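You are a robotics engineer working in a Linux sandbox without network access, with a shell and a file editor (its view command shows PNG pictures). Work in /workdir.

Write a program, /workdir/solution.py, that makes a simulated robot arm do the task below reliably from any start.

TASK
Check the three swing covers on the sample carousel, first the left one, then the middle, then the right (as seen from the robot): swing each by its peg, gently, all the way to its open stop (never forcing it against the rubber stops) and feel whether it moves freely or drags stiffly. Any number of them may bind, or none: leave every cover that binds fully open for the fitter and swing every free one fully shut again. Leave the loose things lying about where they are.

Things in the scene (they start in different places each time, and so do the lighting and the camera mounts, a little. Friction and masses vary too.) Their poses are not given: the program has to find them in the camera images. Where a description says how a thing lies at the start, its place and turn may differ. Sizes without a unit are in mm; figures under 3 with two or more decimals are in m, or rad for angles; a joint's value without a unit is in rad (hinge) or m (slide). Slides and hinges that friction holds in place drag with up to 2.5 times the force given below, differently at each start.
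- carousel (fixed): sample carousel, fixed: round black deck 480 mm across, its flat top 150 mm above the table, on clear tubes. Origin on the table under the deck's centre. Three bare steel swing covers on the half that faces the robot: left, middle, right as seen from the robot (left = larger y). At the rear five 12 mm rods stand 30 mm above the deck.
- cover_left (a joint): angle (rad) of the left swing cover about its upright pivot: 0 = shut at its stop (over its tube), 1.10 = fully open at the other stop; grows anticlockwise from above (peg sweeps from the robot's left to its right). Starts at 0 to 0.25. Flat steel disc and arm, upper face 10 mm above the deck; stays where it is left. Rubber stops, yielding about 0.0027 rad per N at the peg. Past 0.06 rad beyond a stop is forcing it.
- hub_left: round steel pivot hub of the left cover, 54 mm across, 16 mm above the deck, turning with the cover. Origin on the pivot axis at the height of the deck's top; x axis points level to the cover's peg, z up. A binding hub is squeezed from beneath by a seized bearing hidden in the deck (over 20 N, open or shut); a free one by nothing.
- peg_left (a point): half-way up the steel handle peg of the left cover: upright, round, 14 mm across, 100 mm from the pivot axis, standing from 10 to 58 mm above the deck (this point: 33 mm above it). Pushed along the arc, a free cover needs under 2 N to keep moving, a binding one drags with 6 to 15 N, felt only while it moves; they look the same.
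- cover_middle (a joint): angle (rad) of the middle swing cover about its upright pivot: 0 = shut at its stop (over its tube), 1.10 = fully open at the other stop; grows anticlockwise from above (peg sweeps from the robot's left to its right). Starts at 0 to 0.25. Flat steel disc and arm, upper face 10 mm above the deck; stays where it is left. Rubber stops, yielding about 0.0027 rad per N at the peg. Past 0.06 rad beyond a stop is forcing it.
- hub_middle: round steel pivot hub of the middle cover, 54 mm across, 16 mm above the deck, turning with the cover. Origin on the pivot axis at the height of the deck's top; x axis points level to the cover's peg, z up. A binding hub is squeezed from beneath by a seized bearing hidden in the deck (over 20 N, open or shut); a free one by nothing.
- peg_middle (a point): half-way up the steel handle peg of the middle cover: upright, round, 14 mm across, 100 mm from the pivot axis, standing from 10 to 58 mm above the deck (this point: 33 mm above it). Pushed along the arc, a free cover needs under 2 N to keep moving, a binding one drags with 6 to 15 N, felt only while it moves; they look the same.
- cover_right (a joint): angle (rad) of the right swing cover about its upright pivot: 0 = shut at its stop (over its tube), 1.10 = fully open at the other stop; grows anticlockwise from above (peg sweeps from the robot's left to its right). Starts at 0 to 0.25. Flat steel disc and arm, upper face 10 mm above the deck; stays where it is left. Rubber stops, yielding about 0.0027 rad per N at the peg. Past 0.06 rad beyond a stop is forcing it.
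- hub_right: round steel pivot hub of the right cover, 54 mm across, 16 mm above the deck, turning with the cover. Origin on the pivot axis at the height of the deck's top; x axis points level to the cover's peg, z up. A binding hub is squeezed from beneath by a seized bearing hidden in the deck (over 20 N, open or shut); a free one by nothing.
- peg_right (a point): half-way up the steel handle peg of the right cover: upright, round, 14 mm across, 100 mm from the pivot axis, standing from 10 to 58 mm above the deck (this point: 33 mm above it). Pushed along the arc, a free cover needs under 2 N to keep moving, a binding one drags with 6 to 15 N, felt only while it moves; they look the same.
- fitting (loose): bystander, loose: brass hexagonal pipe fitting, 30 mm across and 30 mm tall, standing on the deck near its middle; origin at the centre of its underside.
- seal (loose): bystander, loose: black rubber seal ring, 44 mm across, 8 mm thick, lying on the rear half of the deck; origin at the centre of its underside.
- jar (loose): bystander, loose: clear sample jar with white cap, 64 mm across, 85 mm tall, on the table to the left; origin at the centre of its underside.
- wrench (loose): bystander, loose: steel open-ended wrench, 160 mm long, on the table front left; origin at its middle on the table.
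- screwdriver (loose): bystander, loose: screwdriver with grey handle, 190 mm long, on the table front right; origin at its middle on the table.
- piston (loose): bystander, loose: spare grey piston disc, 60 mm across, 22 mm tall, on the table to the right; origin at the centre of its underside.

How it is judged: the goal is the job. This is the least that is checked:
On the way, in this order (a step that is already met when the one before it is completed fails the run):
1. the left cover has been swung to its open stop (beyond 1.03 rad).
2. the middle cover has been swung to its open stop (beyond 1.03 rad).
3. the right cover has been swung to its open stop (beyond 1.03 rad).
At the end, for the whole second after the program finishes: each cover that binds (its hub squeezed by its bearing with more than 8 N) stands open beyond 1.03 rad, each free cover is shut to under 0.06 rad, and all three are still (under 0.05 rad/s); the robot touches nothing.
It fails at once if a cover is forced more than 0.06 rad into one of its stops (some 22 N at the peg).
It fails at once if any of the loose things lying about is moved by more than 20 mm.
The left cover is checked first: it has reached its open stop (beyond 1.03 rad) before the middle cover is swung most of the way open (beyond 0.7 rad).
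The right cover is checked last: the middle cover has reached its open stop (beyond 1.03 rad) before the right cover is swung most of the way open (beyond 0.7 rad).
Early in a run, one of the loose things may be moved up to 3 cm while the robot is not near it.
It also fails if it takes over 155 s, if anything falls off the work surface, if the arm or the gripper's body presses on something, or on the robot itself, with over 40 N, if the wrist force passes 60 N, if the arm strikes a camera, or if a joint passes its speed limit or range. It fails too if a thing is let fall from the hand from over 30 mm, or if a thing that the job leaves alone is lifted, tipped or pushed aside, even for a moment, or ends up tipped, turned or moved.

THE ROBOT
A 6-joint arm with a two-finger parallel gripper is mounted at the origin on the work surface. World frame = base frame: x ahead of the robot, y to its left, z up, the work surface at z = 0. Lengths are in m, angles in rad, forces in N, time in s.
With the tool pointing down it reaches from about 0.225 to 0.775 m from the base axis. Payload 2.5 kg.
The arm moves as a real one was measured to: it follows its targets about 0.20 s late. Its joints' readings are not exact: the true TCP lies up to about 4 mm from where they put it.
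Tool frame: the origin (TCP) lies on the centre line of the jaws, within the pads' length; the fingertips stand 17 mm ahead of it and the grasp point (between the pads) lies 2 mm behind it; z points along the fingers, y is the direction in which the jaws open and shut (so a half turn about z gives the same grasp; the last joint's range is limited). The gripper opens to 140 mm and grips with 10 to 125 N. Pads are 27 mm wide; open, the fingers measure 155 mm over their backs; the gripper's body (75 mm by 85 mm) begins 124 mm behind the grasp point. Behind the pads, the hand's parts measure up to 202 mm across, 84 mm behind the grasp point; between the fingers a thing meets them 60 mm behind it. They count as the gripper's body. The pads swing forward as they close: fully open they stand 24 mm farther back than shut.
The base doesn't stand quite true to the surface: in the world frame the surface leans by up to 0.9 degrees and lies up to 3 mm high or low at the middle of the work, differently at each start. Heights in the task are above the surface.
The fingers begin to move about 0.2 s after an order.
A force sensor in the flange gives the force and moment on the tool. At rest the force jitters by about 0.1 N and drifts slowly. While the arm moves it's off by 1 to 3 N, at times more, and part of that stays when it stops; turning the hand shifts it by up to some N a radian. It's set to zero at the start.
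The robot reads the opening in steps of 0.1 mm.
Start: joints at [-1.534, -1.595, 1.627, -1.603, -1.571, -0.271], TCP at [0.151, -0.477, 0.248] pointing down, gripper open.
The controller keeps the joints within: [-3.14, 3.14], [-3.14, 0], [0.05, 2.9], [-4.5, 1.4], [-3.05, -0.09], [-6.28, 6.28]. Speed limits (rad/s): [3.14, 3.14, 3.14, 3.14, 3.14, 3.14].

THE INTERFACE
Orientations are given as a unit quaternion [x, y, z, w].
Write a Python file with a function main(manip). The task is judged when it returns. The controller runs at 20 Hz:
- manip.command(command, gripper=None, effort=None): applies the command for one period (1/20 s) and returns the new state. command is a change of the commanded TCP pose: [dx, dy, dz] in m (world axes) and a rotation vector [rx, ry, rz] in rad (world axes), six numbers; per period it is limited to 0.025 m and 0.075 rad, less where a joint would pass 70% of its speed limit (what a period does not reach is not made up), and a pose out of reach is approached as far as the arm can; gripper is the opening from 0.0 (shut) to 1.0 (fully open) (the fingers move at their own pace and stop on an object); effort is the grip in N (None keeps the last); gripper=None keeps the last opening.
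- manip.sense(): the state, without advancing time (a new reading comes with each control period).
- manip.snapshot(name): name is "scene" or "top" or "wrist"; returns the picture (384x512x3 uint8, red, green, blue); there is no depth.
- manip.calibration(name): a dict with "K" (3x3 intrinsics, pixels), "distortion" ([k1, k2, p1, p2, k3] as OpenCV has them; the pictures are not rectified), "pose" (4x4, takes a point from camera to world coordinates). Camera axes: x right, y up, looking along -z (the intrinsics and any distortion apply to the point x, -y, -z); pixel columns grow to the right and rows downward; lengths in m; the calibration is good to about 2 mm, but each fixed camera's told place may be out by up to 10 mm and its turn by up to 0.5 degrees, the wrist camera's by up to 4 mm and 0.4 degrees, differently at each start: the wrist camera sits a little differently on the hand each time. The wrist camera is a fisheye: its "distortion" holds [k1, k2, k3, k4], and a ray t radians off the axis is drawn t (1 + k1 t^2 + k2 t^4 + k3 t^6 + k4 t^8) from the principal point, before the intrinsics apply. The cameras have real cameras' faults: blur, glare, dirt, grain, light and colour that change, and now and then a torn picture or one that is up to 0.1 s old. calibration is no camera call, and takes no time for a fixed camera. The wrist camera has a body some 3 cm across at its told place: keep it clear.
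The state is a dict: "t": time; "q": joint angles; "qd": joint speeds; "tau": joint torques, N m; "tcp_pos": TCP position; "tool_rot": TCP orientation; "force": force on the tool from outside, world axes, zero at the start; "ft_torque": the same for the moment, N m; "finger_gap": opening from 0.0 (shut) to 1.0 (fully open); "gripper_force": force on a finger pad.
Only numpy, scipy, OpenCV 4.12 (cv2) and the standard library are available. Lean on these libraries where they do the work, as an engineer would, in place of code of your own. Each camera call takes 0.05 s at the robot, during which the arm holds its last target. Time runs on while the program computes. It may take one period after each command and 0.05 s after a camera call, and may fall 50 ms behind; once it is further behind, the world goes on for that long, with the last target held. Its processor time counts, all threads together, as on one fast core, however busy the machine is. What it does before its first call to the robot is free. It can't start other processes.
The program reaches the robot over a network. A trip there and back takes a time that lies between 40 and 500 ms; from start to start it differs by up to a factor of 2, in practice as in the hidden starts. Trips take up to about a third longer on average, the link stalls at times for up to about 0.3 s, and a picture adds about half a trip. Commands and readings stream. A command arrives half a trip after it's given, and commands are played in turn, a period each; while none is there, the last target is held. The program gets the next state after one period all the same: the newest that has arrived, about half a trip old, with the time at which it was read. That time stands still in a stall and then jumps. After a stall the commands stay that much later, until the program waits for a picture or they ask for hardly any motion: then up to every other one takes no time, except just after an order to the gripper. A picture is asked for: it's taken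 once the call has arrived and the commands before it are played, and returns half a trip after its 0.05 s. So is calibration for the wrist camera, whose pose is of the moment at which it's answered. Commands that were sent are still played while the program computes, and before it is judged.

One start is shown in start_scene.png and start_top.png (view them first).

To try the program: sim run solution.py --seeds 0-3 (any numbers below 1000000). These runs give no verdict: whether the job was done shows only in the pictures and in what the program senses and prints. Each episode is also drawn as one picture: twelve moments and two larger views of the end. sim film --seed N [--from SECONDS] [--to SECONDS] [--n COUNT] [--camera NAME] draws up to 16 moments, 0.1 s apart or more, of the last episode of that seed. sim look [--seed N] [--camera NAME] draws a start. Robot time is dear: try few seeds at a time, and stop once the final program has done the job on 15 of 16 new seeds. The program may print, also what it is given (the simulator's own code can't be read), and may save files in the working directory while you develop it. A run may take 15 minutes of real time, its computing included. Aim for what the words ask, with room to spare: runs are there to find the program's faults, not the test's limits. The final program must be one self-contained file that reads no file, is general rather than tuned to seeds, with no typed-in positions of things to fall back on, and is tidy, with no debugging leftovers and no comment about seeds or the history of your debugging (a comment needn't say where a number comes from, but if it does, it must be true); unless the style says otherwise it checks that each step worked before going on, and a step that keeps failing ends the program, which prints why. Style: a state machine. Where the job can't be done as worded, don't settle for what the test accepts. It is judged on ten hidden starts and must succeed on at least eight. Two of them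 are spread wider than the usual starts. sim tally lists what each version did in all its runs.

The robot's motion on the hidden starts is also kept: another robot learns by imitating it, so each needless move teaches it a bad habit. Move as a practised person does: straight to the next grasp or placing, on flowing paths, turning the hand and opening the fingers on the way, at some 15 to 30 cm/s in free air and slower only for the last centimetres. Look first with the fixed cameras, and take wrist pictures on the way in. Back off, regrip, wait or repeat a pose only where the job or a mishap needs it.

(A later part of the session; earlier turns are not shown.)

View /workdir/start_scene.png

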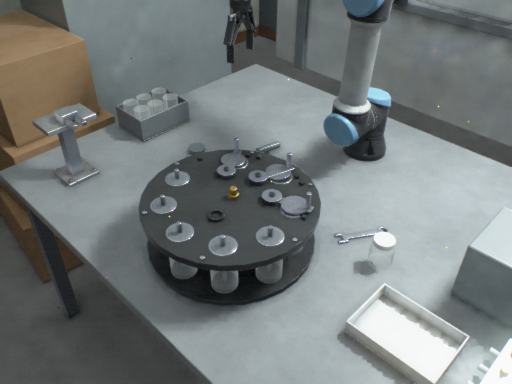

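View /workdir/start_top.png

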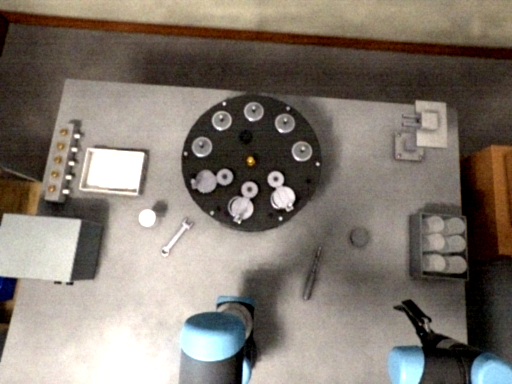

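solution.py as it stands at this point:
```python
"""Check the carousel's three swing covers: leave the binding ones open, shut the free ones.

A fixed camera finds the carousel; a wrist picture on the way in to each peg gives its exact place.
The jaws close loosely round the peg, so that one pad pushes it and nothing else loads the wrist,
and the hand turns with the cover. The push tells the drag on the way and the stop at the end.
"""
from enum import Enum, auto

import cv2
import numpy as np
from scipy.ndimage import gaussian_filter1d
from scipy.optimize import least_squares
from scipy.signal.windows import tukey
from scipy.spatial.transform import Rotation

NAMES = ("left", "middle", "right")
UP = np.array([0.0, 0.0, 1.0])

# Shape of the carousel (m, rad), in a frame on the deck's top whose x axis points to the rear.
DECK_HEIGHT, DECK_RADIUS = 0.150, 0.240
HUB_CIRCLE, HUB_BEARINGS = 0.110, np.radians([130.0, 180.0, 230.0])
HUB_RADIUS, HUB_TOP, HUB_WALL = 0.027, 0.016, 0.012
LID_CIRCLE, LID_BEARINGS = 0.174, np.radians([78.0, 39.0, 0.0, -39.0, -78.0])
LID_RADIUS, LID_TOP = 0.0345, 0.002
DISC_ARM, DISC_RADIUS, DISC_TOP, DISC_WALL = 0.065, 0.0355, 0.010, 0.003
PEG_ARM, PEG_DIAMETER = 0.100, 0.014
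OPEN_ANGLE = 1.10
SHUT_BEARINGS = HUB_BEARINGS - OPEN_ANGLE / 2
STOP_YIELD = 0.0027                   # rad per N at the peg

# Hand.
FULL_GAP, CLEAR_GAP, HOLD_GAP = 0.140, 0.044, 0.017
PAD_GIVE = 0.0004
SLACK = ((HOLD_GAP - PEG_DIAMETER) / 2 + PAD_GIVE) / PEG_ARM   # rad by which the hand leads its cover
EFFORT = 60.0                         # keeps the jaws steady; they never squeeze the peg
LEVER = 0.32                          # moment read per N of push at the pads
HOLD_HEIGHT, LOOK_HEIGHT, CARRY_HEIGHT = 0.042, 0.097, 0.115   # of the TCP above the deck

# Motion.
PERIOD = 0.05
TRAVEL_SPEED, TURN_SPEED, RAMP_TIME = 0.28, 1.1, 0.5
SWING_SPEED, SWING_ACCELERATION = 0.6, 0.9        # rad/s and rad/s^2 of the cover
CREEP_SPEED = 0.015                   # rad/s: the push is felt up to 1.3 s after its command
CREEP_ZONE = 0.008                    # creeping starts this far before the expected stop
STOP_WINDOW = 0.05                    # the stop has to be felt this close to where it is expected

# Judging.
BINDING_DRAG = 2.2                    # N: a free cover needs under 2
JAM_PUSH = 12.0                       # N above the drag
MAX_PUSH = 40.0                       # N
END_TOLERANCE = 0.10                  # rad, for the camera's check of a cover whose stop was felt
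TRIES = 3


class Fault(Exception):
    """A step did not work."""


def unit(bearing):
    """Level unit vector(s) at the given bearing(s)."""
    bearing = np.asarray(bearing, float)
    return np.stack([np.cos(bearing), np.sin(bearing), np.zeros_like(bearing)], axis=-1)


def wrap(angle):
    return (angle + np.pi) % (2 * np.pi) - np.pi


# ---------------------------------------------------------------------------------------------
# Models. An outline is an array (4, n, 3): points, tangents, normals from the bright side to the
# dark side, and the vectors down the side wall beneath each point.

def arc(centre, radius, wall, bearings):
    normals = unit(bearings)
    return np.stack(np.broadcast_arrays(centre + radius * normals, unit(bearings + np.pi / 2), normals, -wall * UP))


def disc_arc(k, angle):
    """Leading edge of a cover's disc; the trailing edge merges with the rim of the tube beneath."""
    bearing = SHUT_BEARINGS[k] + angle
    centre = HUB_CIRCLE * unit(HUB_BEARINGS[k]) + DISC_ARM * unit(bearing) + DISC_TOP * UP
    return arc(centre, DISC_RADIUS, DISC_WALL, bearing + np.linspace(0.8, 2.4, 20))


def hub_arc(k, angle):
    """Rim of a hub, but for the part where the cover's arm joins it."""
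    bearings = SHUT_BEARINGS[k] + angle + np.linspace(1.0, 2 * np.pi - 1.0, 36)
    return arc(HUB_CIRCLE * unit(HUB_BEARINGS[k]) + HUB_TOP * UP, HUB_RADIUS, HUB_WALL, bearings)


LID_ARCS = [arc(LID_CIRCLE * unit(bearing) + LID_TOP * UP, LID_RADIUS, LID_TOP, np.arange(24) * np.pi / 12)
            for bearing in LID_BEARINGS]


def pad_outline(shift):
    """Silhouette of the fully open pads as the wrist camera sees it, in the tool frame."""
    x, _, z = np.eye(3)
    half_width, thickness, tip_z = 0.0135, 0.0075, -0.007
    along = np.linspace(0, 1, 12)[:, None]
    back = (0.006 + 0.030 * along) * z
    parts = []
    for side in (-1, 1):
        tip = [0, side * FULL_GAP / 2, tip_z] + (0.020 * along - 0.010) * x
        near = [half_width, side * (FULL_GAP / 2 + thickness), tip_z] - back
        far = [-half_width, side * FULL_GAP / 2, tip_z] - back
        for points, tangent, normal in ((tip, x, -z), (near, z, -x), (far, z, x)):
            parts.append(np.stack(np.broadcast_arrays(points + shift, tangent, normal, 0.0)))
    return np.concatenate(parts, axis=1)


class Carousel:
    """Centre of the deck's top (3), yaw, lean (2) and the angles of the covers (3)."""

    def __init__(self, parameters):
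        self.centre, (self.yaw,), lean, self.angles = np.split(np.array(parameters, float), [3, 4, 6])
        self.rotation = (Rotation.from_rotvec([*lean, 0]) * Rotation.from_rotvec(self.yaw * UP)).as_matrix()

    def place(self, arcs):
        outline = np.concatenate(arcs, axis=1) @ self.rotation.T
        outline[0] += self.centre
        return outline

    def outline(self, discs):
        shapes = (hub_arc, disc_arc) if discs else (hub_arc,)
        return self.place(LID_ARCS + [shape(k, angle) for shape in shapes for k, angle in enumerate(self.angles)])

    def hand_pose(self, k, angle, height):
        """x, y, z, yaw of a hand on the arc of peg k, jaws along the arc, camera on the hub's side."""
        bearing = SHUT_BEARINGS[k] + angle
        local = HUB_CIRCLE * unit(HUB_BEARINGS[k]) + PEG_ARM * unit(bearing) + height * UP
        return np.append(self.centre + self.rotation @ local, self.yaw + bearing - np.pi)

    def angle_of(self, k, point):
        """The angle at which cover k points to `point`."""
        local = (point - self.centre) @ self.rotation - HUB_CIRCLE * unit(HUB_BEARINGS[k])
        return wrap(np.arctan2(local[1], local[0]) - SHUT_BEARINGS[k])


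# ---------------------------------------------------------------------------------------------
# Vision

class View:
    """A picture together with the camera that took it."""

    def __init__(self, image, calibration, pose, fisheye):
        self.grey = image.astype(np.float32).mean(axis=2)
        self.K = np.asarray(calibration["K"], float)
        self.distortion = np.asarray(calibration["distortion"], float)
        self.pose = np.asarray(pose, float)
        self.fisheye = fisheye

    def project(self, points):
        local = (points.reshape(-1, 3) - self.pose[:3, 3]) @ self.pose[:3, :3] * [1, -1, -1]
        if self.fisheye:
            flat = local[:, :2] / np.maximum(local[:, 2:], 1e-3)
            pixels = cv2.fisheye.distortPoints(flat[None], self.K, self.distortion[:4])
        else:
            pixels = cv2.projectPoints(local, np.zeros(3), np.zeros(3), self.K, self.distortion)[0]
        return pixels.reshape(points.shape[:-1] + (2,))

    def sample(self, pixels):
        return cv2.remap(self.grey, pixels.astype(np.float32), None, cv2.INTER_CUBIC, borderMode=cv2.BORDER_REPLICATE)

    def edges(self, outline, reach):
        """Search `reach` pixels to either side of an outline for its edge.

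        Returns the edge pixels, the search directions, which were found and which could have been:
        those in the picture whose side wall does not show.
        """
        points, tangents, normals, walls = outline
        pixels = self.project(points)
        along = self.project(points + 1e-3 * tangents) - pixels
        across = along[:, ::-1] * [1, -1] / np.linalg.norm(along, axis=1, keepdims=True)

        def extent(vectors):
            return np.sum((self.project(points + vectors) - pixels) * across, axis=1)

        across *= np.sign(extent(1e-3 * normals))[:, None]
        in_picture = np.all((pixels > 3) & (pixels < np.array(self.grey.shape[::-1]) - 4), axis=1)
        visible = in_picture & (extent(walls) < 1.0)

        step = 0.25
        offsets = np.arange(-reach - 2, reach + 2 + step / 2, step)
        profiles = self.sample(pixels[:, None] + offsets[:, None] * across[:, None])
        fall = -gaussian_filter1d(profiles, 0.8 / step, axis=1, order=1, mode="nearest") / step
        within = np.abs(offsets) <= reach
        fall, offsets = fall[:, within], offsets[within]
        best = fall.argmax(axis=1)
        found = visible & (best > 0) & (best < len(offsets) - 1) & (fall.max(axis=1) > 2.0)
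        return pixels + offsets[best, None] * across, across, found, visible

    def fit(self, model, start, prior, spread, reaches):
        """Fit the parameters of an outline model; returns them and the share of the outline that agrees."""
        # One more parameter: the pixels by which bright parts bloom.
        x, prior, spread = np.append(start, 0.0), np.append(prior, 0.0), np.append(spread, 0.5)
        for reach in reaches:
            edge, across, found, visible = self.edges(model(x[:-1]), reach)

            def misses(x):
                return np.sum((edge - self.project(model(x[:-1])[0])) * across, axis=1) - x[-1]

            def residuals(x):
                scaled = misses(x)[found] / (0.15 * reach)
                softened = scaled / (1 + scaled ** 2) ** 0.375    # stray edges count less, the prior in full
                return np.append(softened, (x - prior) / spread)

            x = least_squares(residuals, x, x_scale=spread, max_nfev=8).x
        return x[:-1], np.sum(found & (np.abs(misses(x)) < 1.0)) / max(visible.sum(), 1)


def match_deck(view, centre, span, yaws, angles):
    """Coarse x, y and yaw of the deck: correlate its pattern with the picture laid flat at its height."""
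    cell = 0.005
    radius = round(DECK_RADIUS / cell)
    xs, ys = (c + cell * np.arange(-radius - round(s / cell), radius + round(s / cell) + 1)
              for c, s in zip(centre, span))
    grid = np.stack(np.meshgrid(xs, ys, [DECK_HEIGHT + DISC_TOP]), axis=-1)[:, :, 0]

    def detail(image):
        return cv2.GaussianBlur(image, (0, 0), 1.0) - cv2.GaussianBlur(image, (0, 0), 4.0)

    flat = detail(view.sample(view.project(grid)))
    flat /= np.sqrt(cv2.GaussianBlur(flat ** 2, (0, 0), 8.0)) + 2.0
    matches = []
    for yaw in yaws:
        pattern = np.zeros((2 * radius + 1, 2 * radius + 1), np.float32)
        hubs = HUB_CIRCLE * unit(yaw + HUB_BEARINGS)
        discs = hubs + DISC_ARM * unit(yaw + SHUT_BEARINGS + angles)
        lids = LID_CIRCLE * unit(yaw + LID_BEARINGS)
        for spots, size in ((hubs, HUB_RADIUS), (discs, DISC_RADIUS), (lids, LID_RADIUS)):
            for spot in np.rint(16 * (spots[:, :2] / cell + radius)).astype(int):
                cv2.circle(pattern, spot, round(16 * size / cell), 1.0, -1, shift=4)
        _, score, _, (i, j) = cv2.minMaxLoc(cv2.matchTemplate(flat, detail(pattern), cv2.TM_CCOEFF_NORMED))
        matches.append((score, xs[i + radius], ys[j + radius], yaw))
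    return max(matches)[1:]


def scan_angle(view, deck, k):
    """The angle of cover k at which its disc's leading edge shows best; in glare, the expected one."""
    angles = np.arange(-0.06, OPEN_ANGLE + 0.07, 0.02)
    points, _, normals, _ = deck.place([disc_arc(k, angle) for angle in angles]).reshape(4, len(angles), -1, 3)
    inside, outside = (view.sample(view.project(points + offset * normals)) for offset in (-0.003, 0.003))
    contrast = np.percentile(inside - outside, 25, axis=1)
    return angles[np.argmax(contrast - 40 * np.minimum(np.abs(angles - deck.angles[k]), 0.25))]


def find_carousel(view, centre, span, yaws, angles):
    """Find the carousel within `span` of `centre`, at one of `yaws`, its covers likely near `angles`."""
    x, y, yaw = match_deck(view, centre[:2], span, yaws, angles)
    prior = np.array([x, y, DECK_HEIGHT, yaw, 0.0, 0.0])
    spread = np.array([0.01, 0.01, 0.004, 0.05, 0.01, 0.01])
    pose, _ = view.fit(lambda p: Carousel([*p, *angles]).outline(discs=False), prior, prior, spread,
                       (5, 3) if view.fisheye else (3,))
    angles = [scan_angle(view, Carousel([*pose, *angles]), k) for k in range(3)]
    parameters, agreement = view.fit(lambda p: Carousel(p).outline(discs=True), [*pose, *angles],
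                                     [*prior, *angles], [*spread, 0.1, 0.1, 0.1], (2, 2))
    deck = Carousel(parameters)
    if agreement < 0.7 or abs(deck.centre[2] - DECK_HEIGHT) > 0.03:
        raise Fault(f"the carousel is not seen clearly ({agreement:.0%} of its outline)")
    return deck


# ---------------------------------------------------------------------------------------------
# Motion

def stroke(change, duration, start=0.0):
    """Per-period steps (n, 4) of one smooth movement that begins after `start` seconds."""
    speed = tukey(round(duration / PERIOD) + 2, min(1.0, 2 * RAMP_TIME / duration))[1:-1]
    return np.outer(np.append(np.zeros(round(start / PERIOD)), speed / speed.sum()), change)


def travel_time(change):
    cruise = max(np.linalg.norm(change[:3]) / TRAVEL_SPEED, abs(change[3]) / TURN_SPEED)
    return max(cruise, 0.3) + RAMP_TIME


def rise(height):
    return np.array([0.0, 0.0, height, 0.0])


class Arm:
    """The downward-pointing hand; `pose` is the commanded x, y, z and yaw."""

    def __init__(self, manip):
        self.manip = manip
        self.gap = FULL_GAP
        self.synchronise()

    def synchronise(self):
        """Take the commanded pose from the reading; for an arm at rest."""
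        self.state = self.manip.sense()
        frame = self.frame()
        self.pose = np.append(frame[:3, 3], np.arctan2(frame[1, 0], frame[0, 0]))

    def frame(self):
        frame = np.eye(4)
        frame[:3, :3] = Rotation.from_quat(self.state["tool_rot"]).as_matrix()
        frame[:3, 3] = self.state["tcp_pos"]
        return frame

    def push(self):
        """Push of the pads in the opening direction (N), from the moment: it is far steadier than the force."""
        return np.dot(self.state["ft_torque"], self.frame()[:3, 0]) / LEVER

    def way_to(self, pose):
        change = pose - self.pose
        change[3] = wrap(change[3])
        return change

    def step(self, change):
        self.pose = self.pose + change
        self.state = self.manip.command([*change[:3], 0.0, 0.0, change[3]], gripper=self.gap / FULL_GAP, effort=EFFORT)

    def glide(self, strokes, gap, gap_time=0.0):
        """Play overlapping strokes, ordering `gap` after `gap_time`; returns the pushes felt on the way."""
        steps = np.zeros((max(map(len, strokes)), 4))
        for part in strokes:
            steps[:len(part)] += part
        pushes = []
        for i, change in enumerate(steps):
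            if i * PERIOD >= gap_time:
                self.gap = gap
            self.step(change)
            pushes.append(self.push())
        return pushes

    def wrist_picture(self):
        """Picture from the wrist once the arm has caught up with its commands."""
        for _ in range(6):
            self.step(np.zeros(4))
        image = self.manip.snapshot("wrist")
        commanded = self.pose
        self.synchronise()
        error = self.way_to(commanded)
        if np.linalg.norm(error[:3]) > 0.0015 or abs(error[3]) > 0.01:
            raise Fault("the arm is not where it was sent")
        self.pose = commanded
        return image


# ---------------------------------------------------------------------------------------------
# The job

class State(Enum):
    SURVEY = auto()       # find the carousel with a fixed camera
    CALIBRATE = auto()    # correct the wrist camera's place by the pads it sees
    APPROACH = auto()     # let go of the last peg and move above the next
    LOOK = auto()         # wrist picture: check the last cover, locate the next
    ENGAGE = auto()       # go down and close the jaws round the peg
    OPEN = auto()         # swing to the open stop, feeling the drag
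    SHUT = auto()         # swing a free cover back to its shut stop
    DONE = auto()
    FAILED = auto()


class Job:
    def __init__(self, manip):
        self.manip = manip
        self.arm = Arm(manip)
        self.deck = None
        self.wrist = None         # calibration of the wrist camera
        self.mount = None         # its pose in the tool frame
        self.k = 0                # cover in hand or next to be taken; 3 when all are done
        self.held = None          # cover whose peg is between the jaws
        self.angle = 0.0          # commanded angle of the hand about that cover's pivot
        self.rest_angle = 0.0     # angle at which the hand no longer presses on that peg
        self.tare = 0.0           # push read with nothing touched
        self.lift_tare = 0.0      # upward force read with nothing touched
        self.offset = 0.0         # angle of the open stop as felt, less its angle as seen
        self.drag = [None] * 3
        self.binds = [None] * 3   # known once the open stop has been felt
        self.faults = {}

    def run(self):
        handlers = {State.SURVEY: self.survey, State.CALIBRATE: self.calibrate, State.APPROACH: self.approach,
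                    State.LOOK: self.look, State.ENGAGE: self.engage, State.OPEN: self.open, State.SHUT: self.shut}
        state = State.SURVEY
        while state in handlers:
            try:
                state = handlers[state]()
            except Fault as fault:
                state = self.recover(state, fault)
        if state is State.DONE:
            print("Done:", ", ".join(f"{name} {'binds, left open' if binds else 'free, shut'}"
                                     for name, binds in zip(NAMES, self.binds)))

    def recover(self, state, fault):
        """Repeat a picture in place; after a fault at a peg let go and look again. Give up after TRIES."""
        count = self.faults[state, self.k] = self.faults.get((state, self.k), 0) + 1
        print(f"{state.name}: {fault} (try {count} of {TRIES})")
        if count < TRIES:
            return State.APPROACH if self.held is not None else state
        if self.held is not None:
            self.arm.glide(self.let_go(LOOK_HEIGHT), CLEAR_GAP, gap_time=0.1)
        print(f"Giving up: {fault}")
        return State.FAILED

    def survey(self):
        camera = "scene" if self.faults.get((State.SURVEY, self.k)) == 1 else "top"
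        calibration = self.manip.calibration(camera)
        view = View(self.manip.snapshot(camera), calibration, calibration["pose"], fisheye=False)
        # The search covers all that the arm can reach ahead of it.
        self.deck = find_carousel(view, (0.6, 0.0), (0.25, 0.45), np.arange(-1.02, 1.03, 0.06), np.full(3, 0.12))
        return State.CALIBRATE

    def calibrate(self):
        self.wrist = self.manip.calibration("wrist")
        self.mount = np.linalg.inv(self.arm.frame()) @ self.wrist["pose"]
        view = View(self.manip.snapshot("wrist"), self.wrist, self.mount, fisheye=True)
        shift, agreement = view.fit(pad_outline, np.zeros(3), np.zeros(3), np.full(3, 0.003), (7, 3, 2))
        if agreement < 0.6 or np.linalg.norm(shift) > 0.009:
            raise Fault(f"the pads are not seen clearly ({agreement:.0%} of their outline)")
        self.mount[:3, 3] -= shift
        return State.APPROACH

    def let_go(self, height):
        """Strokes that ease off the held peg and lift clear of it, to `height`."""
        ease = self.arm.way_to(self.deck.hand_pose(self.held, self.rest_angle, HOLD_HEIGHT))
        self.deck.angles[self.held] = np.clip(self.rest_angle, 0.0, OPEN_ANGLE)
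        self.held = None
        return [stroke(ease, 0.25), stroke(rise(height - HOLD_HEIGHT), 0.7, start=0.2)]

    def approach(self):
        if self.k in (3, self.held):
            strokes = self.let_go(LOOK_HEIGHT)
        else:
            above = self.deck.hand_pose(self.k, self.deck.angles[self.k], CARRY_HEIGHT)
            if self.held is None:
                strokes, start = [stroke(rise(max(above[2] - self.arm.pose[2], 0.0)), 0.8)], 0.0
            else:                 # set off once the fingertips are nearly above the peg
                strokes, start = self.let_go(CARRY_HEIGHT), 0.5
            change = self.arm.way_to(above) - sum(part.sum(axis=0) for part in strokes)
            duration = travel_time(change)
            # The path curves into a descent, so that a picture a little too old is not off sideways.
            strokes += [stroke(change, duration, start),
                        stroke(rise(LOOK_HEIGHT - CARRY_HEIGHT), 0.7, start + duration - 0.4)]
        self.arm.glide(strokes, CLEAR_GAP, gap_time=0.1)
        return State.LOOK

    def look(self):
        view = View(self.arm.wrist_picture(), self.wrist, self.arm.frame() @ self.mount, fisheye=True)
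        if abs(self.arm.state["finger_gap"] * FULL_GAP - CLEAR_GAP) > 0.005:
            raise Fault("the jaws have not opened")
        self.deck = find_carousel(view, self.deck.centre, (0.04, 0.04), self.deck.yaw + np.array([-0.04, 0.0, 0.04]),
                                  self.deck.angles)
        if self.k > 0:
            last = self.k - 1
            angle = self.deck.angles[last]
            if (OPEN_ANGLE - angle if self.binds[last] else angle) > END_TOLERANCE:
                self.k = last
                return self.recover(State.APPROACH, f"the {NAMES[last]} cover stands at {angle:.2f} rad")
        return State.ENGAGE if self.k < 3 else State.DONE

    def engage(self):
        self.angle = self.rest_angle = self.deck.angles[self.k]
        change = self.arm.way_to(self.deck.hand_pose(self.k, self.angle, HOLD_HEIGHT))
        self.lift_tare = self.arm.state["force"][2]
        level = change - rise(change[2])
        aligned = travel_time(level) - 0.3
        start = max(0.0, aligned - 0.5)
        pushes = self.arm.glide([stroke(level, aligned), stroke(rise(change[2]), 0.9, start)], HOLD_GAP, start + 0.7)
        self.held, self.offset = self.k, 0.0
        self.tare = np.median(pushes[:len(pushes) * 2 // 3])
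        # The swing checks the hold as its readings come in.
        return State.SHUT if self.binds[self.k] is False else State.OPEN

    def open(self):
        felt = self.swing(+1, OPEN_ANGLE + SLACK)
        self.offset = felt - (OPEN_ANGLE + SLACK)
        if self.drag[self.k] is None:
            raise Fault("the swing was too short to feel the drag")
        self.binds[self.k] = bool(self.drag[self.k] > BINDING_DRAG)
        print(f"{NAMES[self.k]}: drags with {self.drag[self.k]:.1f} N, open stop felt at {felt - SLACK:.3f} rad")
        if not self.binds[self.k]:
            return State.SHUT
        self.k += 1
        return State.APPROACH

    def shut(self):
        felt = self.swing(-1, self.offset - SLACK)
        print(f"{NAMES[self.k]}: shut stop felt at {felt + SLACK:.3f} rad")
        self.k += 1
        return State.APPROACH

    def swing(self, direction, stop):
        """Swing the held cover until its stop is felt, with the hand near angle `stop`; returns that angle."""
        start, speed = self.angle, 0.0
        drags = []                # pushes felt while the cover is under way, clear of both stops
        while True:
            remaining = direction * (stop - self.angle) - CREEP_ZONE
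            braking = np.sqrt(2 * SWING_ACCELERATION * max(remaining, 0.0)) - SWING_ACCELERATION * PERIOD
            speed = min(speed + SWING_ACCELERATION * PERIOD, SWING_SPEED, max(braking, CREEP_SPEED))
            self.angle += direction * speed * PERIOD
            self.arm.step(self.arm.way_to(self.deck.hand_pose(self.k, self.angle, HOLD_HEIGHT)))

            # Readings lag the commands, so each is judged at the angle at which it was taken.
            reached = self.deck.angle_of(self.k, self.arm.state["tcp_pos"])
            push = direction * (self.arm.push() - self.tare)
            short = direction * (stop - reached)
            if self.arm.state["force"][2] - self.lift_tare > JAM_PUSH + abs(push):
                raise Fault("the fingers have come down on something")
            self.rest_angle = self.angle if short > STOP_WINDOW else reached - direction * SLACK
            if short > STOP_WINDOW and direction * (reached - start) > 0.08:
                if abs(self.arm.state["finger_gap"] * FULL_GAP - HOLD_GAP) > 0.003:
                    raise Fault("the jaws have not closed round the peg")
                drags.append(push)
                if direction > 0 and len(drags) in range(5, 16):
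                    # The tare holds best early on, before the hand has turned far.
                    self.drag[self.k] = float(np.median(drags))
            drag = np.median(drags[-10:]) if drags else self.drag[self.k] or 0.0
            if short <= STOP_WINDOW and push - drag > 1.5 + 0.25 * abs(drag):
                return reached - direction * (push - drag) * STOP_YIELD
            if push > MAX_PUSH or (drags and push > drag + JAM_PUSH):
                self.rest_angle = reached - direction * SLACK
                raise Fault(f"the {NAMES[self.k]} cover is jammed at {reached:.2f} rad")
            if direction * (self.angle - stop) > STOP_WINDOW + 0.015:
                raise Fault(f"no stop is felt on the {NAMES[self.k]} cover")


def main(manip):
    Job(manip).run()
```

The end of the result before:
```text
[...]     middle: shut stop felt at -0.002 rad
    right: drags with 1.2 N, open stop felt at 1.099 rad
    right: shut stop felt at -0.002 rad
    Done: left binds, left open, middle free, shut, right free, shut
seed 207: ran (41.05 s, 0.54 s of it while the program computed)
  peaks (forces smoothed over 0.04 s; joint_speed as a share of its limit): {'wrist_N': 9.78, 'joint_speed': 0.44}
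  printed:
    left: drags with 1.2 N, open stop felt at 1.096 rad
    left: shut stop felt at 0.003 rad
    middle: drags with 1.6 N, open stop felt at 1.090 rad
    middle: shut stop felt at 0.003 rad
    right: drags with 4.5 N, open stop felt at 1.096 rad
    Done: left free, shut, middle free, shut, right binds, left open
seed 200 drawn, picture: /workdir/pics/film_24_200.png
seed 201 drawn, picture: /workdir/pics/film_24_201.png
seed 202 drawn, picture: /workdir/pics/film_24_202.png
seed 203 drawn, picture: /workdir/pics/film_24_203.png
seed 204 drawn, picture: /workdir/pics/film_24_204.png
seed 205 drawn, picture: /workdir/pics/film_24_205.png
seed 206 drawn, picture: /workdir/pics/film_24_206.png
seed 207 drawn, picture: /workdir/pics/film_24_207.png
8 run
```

```bash
cd /workdir; sed -i 's/^BINDING_DRAG = 2.2 .*/BINDING_DRAG = 2.4                    # N: free covers are felt at under 2, binding ones from about 3/' solution.py
cat solution.py - > dev/inj.py <<'E'

def main(m):
    job=Job(m);done=set();step=job.arm.step;fc=find_carousel
    def st(c):
        step(c)
        if job.held==0 and job.angle>.6 and 1 not in done:
            done.add(1);raise Fault('injected mid-swing')
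    job.arm.step=st
    def f(v,*a):
        if not v.fisheye and 0 not in done: done.add(0);raise Fault('injected top')
        D=fc(v,*a);print('  seen',D.angles.round(3))
        if job.k==2 and 2 not in done: done.add(2);D.angles[1]+=.11
        return D
    globals()['find_carousel']=f
    job.run()
E
sim run dev/inj.py --seeds 200; sim film --seed 205 --from 12 --to 28 --n 16 --camera scene
```

View /workdir/pics/film_24_205.png

```text
seed 200: ran (48.33 s, 0.92 s of it while the program computed)
  peaks (forces smoothed over 0.04 s; joint_speed as a share of its limit): {'wrist_N': 9.31, 'joint_speed': 0.43}
  printed:
    SURVEY: injected top (try 1 of 3)
      seen [0.225 0.133 0.06 ]
      seen [0.244 0.143 0.054]
    OPEN: injected mid-swing (try 1 of 3)
      seen [0.586 0.139 0.058]
    left: drags with 3.0 N, open stop felt at 1.099 rad
      seen [1.119 0.138 0.072]
    middle: drags with 1.2 N, open stop felt at 1.089 rad
    middle: shut stop felt at 0.002 rad
      seen [1.127 0.038 0.069]
    APPROACH: the middle cover stands at 0.15 rad (try 1 of 3)
      seen [ 1.12  -0.003  0.072]
    middle: shut stop felt at 0.006 rad
      seen [1.136 0.04  0.072]
    right: drags with 3.6 N, open stop felt at 1.100 rad
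      seen [1.119 0.017 1.114]
    Done: left binds, left open, middle free, shut, right binds, left open
seed 200 drawn, picture: /workdir/pics/film_25_200.png
1 run
picture: /workdir/pics/part_0_205.png
```

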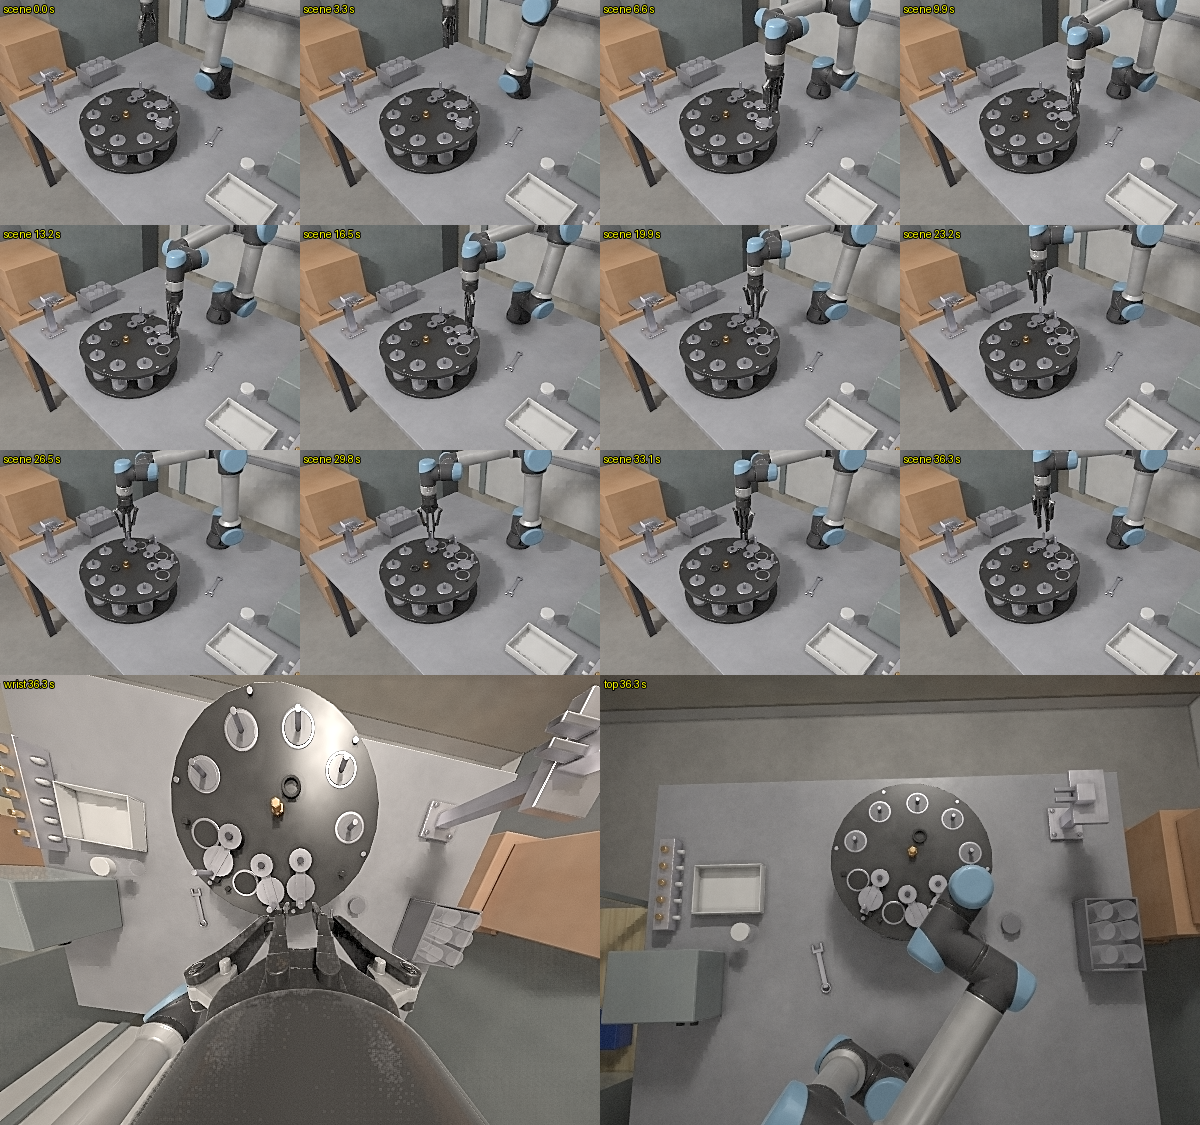

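```bash
cd /workdir; sim run solution.py --seeds 300-315 | grep -v drawn | sed 's/peaks (.*): //'; sim tally
```

```text
seed 300: ran (38.23 s, 0.61 s of it while the program computed)
  {'wrist_N': 7.58, 'joint_speed': 0.39}
  printed:
    left: drags with 1.4 N, open stop felt at 1.094 rad
    left: shut stop felt at -0.003 rad
    middle: drags with 3.2 N, open stop felt at 1.091 rad
    right: drags with 0.7 N, open stop felt at 1.094 rad
    right: shut stop felt at -0.002 rad
    Done: left free, shut, middle binds, left open, right free, shut
seed 301: ran (35.57 s, 0.6 s of it while the program computed)
  {'wrist_N': 9.81, 'joint_speed': 0.36}
  printed:
    left: drags with 3.8 N, open stop felt at 1.089 rad
    middle: drags with 1.1 N, open stop felt at 1.089 rad
    middle: shut stop felt at -0.005 rad
    right: drags with 4.1 N, open stop felt at 1.105 rad
    Done: left binds, left open, middle free, shut, right binds, left open
seed 302: ran (35.47 s, 0.62 s of it while the program computed)
  {'wrist_N': 9.03, 'joint_speed': 0.48}
  printed:
    left: drags with 3.6 N, open stop felt at 1.095 rad
    middle: drags with 1.6 N, open stop felt at 1.093 rad
    middle: shut stop felt at -0.005 rad
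    right: drags with 3.6 N, open stop felt at 1.098 rad
    Done: left binds, left open, middle free, shut, right binds, left open
seed 303: ran (41.13 s, 0.59 s of it while the program computed)
  {'wrist_N': 8.57, 'joint_speed': 0.48}
  printed:
    left: drags with 1.1 N, open stop felt at 1.091 rad
    left: shut stop felt at -0.002 rad
    middle: drags with 0.9 N, open stop felt at 1.089 rad
    middle: shut stop felt at -0.002 rad
    right: drags with 3.6 N, open stop felt at 1.096 rad
    Done: left free, shut, middle free, shut, right binds, left open
seed 304: ran (34.13 s, 0.56 s of it while the program computed)
  {'wrist_N': 8.36, 'joint_speed': 0.44}
  printed:
    left: drags with 1.5 N, open stop felt at 1.092 rad
    left: shut stop felt at -0.003 rad
    middle: drags with 4.5 N, open stop felt at 1.093 rad
    right: drags with 4.0 N, open stop felt at 1.098 rad
    Done: left free, shut, middle binds, left open, right binds, left open
seed 305: ran (40.93 s, 0.62 s of it while the program computed)
  {'wrist_N': 8.36, 'joint_speed': 0.47}
  printed:
    left: drags with 1.1 N, open stop felt at 1.091 rad
    left: shut stop felt at -0.001 rad
    middle: drags with 1.0 N, open stop felt at 1.092 rad
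    middle: shut stop felt at -0.002 rad
    right: drags with 3.4 N, open stop felt at 1.104 rad
    Done: left free, shut, middle free, shut, right binds, left open
seed 306: ran (39.49 s, 0.58 s of it while the program computed)
  {'wrist_N': 8.68, 'joint_speed': 0.44}
  printed:
    left: drags with 1.4 N, open stop felt at 1.092 rad
    left: shut stop felt at -0.005 rad
    middle: drags with 3.7 N, open stop felt at 1.093 rad
    right: drags with 1.6 N, open stop felt at 1.100 rad
    right: shut stop felt at 0.003 rad
    Done: left free, shut, middle binds, left open, right free, shut
seed 307: ran (35.43 s, 0.57 s of it while the program computed)
  {'wrist_N': 9.75, 'joint_speed': 0.47}
  printed:
    left: drags with 1.5 N, open stop felt at 1.085 rad
    left: shut stop felt at 0.009 rad
    middle: drags with 3.4 N, open stop felt at 1.089 rad
    right: drags with 4.1 N, open stop felt at 1.100 rad
    Done: left free, shut, middle binds, left open, right binds, left open
seed 308: ran (33.95 s, 0.56 s of it while the program computed)
  {'wrist_N': 9.47, 'joint_speed': 0.28}
  printed:
    left: drags with 3.9 N, open stop felt at 1.093 rad
    middle: drags with 3.6 N, open stop felt at 1.089 rad
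    right: drags with 0.9 N, open stop felt at 1.096 rad
    right: shut stop felt at 0.008 rad
    Done: left binds, left open, middle binds, left open, right free, shut
seed 309: ran (39.56 s, 0.56 s of it while the program computed)
  {'wrist_N': 8.21, 'joint_speed': 0.46}
  printed:
    left: drags with 1.1 N, open stop felt at 1.100 rad
    left: shut stop felt at -0.002 rad
    middle: drags with 3.2 N, open stop felt at 1.096 rad
    right: drags with 1.0 N, open stop felt at 1.106 rad
    right: shut stop felt at 0.002 rad
    Done: left free, shut, middle binds, left open, right free, shut
seed 310: ran (41.84 s, 0.58 s of it while the program computed)
  {'wrist_N': 9.14, 'joint_speed': 0.45}
  printed:
    left: drags with 1.1 N, open stop felt at 1.092 rad
    left: shut stop felt at -0.000 rad
    middle: drags with 1.5 N, open stop felt at 1.091 rad
    middle: shut stop felt at -0.000 rad
    right: drags with 3.5 N, open stop felt at 1.099 rad
    Done: left free, shut, middle free, shut, right binds, left open
seed 311: ran (36.67 s, 0.58 s of it while the program computed)
  {'wrist_N': 9.1, 'joint_speed': 0.42}
  printed:
    left: drags with 1.1 N, open stop felt at 1.086 rad
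    left: shut stop felt at 0.009 rad
    middle: drags with 3.8 N, open stop felt at 1.079 rad
    right: drags with 1.3 N, open stop felt at 1.093 rad
    right: shut stop felt at 0.002 rad
    Done: left free, shut, middle binds, left open, right free, shut
seed 312: ran (43.5 s, 0.56 s of it while the program computed)
  {'wrist_N': 5.56, 'joint_speed': 0.46}
  printed:
    left: drags with 0.9 N, open stop felt at 1.090 rad
    left: shut stop felt at -0.001 rad
    middle: drags with 0.8 N, open stop felt at 1.088 rad
    middle: shut stop felt at -0.002 rad
    right: drags with 1.3 N, open stop felt at 1.099 rad
    right: shut stop felt at 0.003 rad
    Done: left free, shut, middle free, shut, right free, shut
seed 313: ran (36.85 s, 0.57 s of it while the program computed)
  {'wrist_N': 8.19, 'joint_speed': 0.43}
  printed:
    left: drags with 1.1 N, open stop felt at 1.087 rad
    left: shut stop felt at 0.004 rad
    middle: drags with 1.0 N, open stop felt at 1.088 rad
    middle: shut stop felt at -0.003 rad
    right: drags with 3.4 N, open stop felt at 1.100 rad
    Done: left free, shut, middle free, shut, right binds, left open
seed 314: ran (37.52 s, 0.57 s of it while the program computed)
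  {'wrist_N': 9.78, 'joint_speed': 0.45}
  printed:
    left: drags with 0.9 N, open stop felt at 1.091 rad
    left: shut stop felt at -0.001 rad
    middle: drags with 4.0 N, open stop felt at 1.095 rad
    right: drags with 1.7 N, open stop felt at 1.101 rad
    right: shut stop felt at 0.006 rad
    Done: left free, shut, middle binds, left open, right free, shut
seed 315: ran (41.68 s, 0.6 s of it while the program computed)
  {'wrist_N': 11.09, 'joint_speed': 0.46}
  printed:
    left: drags with 1.6 N, open stop felt at 1.091 rad
    left: shut stop felt at -0.002 rad
    middle: drags with 4.0 N, open stop felt at 1.099 rad
    right: drags with 1.2 N, open stop felt at 1.104 rad
    right: shut stop felt at 0.005 rad
    Done: left free, shut, middle binds, left open, right free, shut
16 run
version 1, dev/p0.py: 1 runs, on seeds 0; peak wrist force 0 N, highest fall 0 mm, largest shift of a thing to be left alone 0 mm
version 2, dev/p1.py: 1 runs, on seeds 0; peak wrist force 1 N, highest fall 0 mm, largest shift of a thing to be left alone 0 mm
version 3, dev/p2.py: 3 runs, on seeds 0-2; peak wrist force 15 N, highest fall 0 mm, largest shift of a thing to be left alone 0 mm
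version 4, dev/p3.py: 2 runs, on seeds 0-1; peak wrist force 10 N, highest fall 0 mm, largest shift of a thing to be left alone 0 mm
version 5, dev/rec.py: 4 runs, on seeds 3-6; peak wrist force 11 N, highest fall 0 mm, largest shift of a thing to be left alone 0 mm
version 6, dev/p4.py: 1 runs, on seeds 7; peak wrist force 0 N, highest fall 0 mm, largest shift of a thing to be left alone 0 mm
version 7, dev/rec.py: 4 runs, on seeds 3-4,7-8; peak wrist force 12 N, highest fall 0 mm, largest shift of a thing to be left alone 0 mm
version 8, solution.py: 8 runs, on seeds 200-207; peak wrist force 10 N, highest fall 0 mm, largest shift of a thing to be left alone 0 mm
version 9, dev/inj.py: 1 runs, on seeds 200; peak wrist force 9 N, highest fall 0 mm, largest shift of a thing to be left alone 0 mm
version 10, solution.py as it stands: 16 runs, on seeds 300-315; peak wrist force 11 N, highest fall 0 mm, largest shift of a thing to be left alone 0 mm
```

```bash
cd /workdir; python3 -c "
import cv2,glob,numpy as np
T=[]
for s in range(300,316):
  im=cv2.imread(glob.glob('pics/film_*_%d.png'%s)[0])[675:950,110:480].copy();im=cv2.resize(im,None,fx=1.3,fy=1.3);cv2.putText(im,str(s),(5,45),0,.8,(0,255,255),2);T.append(im)
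cv2.imwrite('dev/z.png',np.vstack([np.hstack(T[i:i+4]) for i in range(0,16,4)]))"; grep -n -i "seed\|open(" solution.py
```

View /workdir/dev/z.png

```text
467:    def open(self):
```

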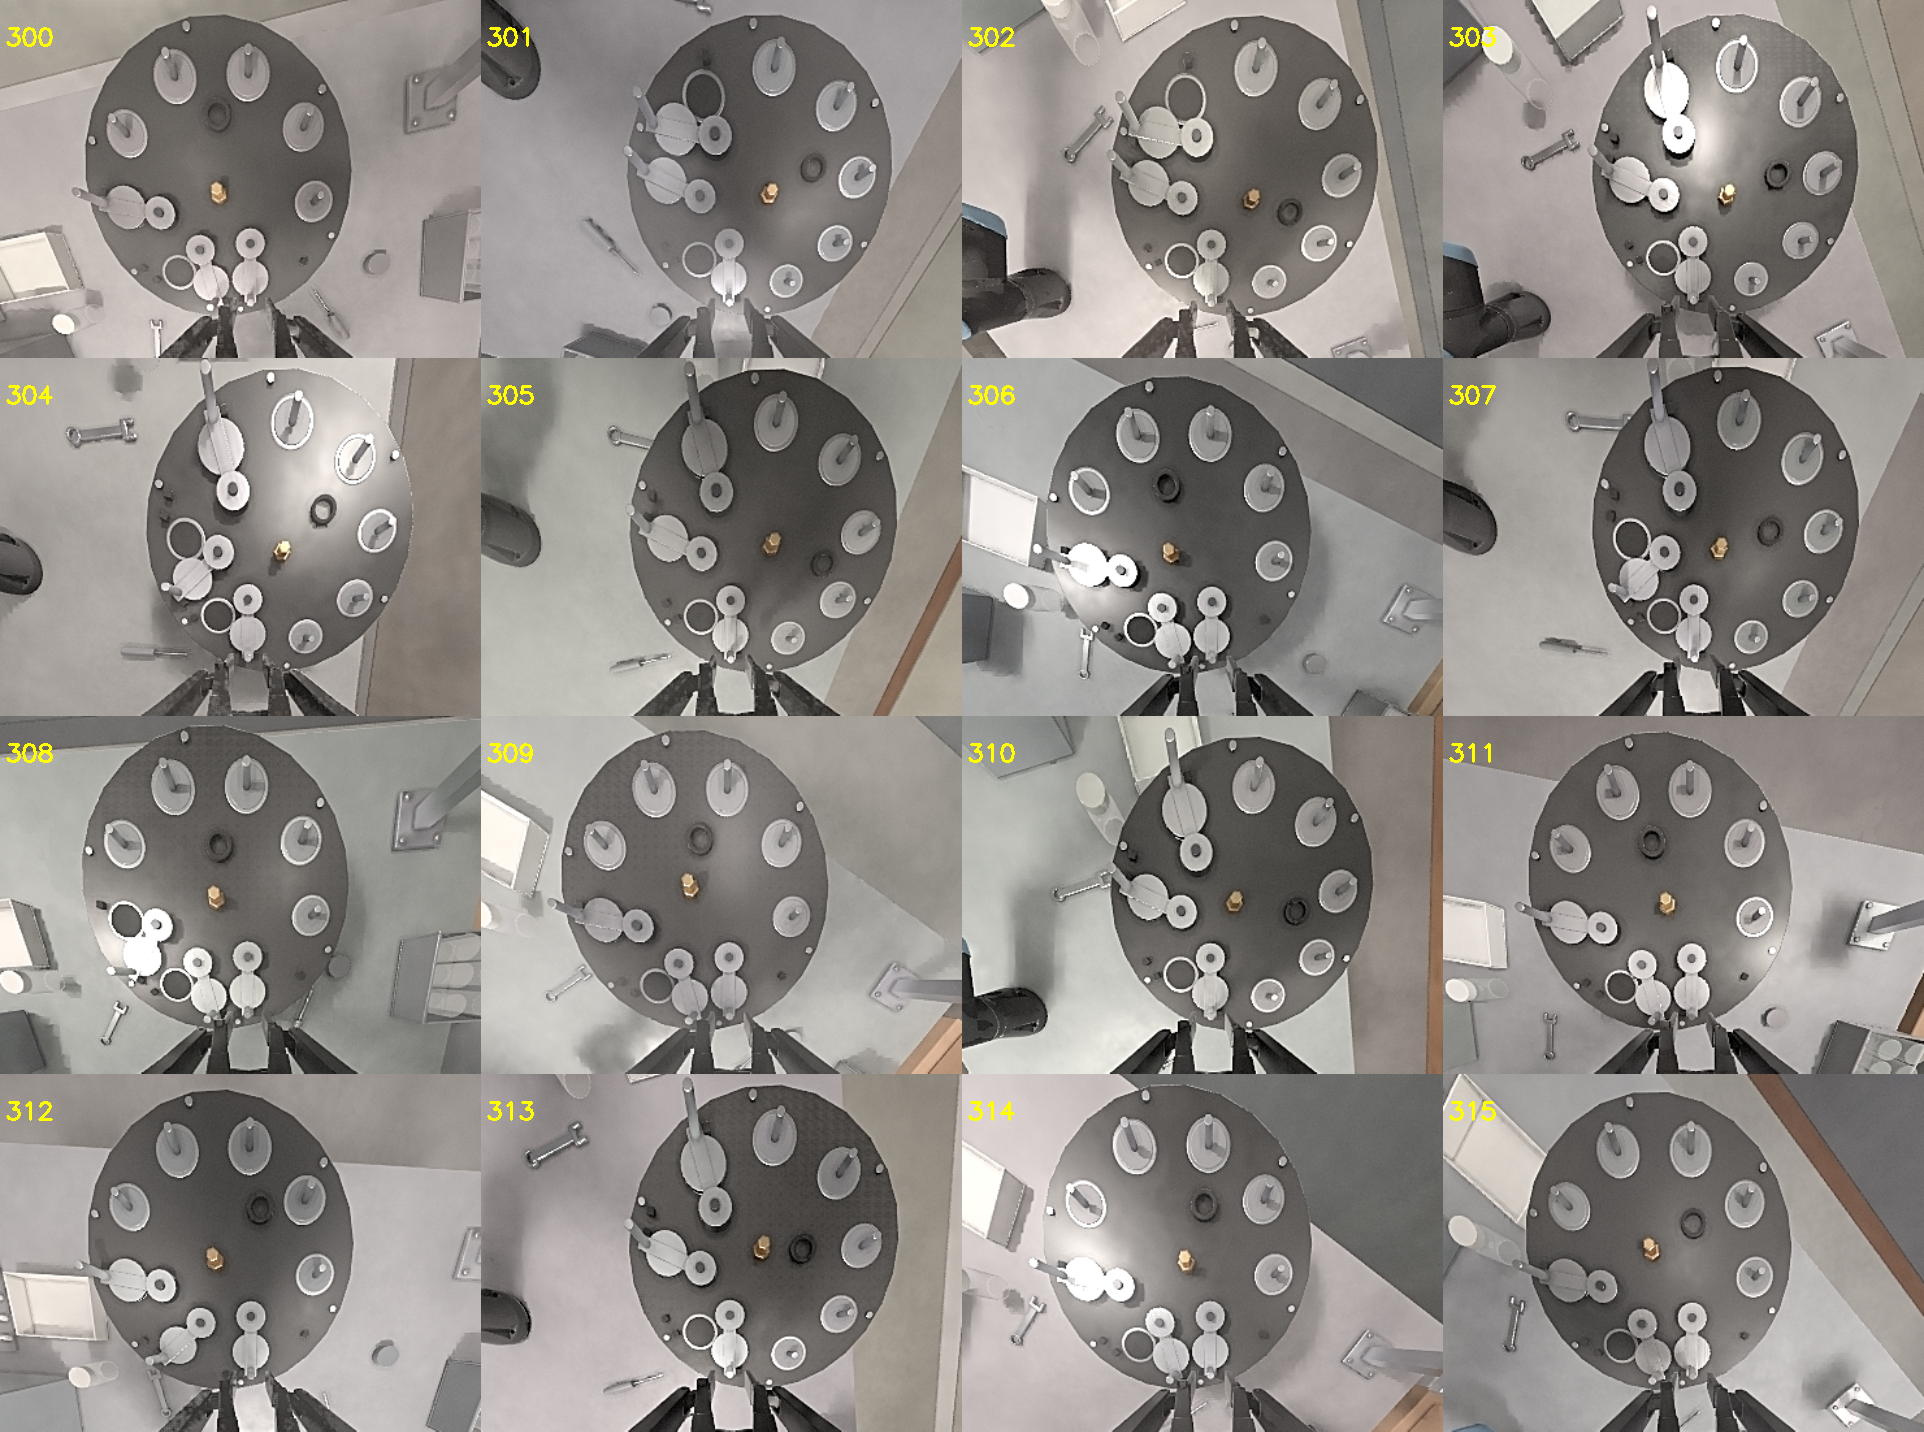

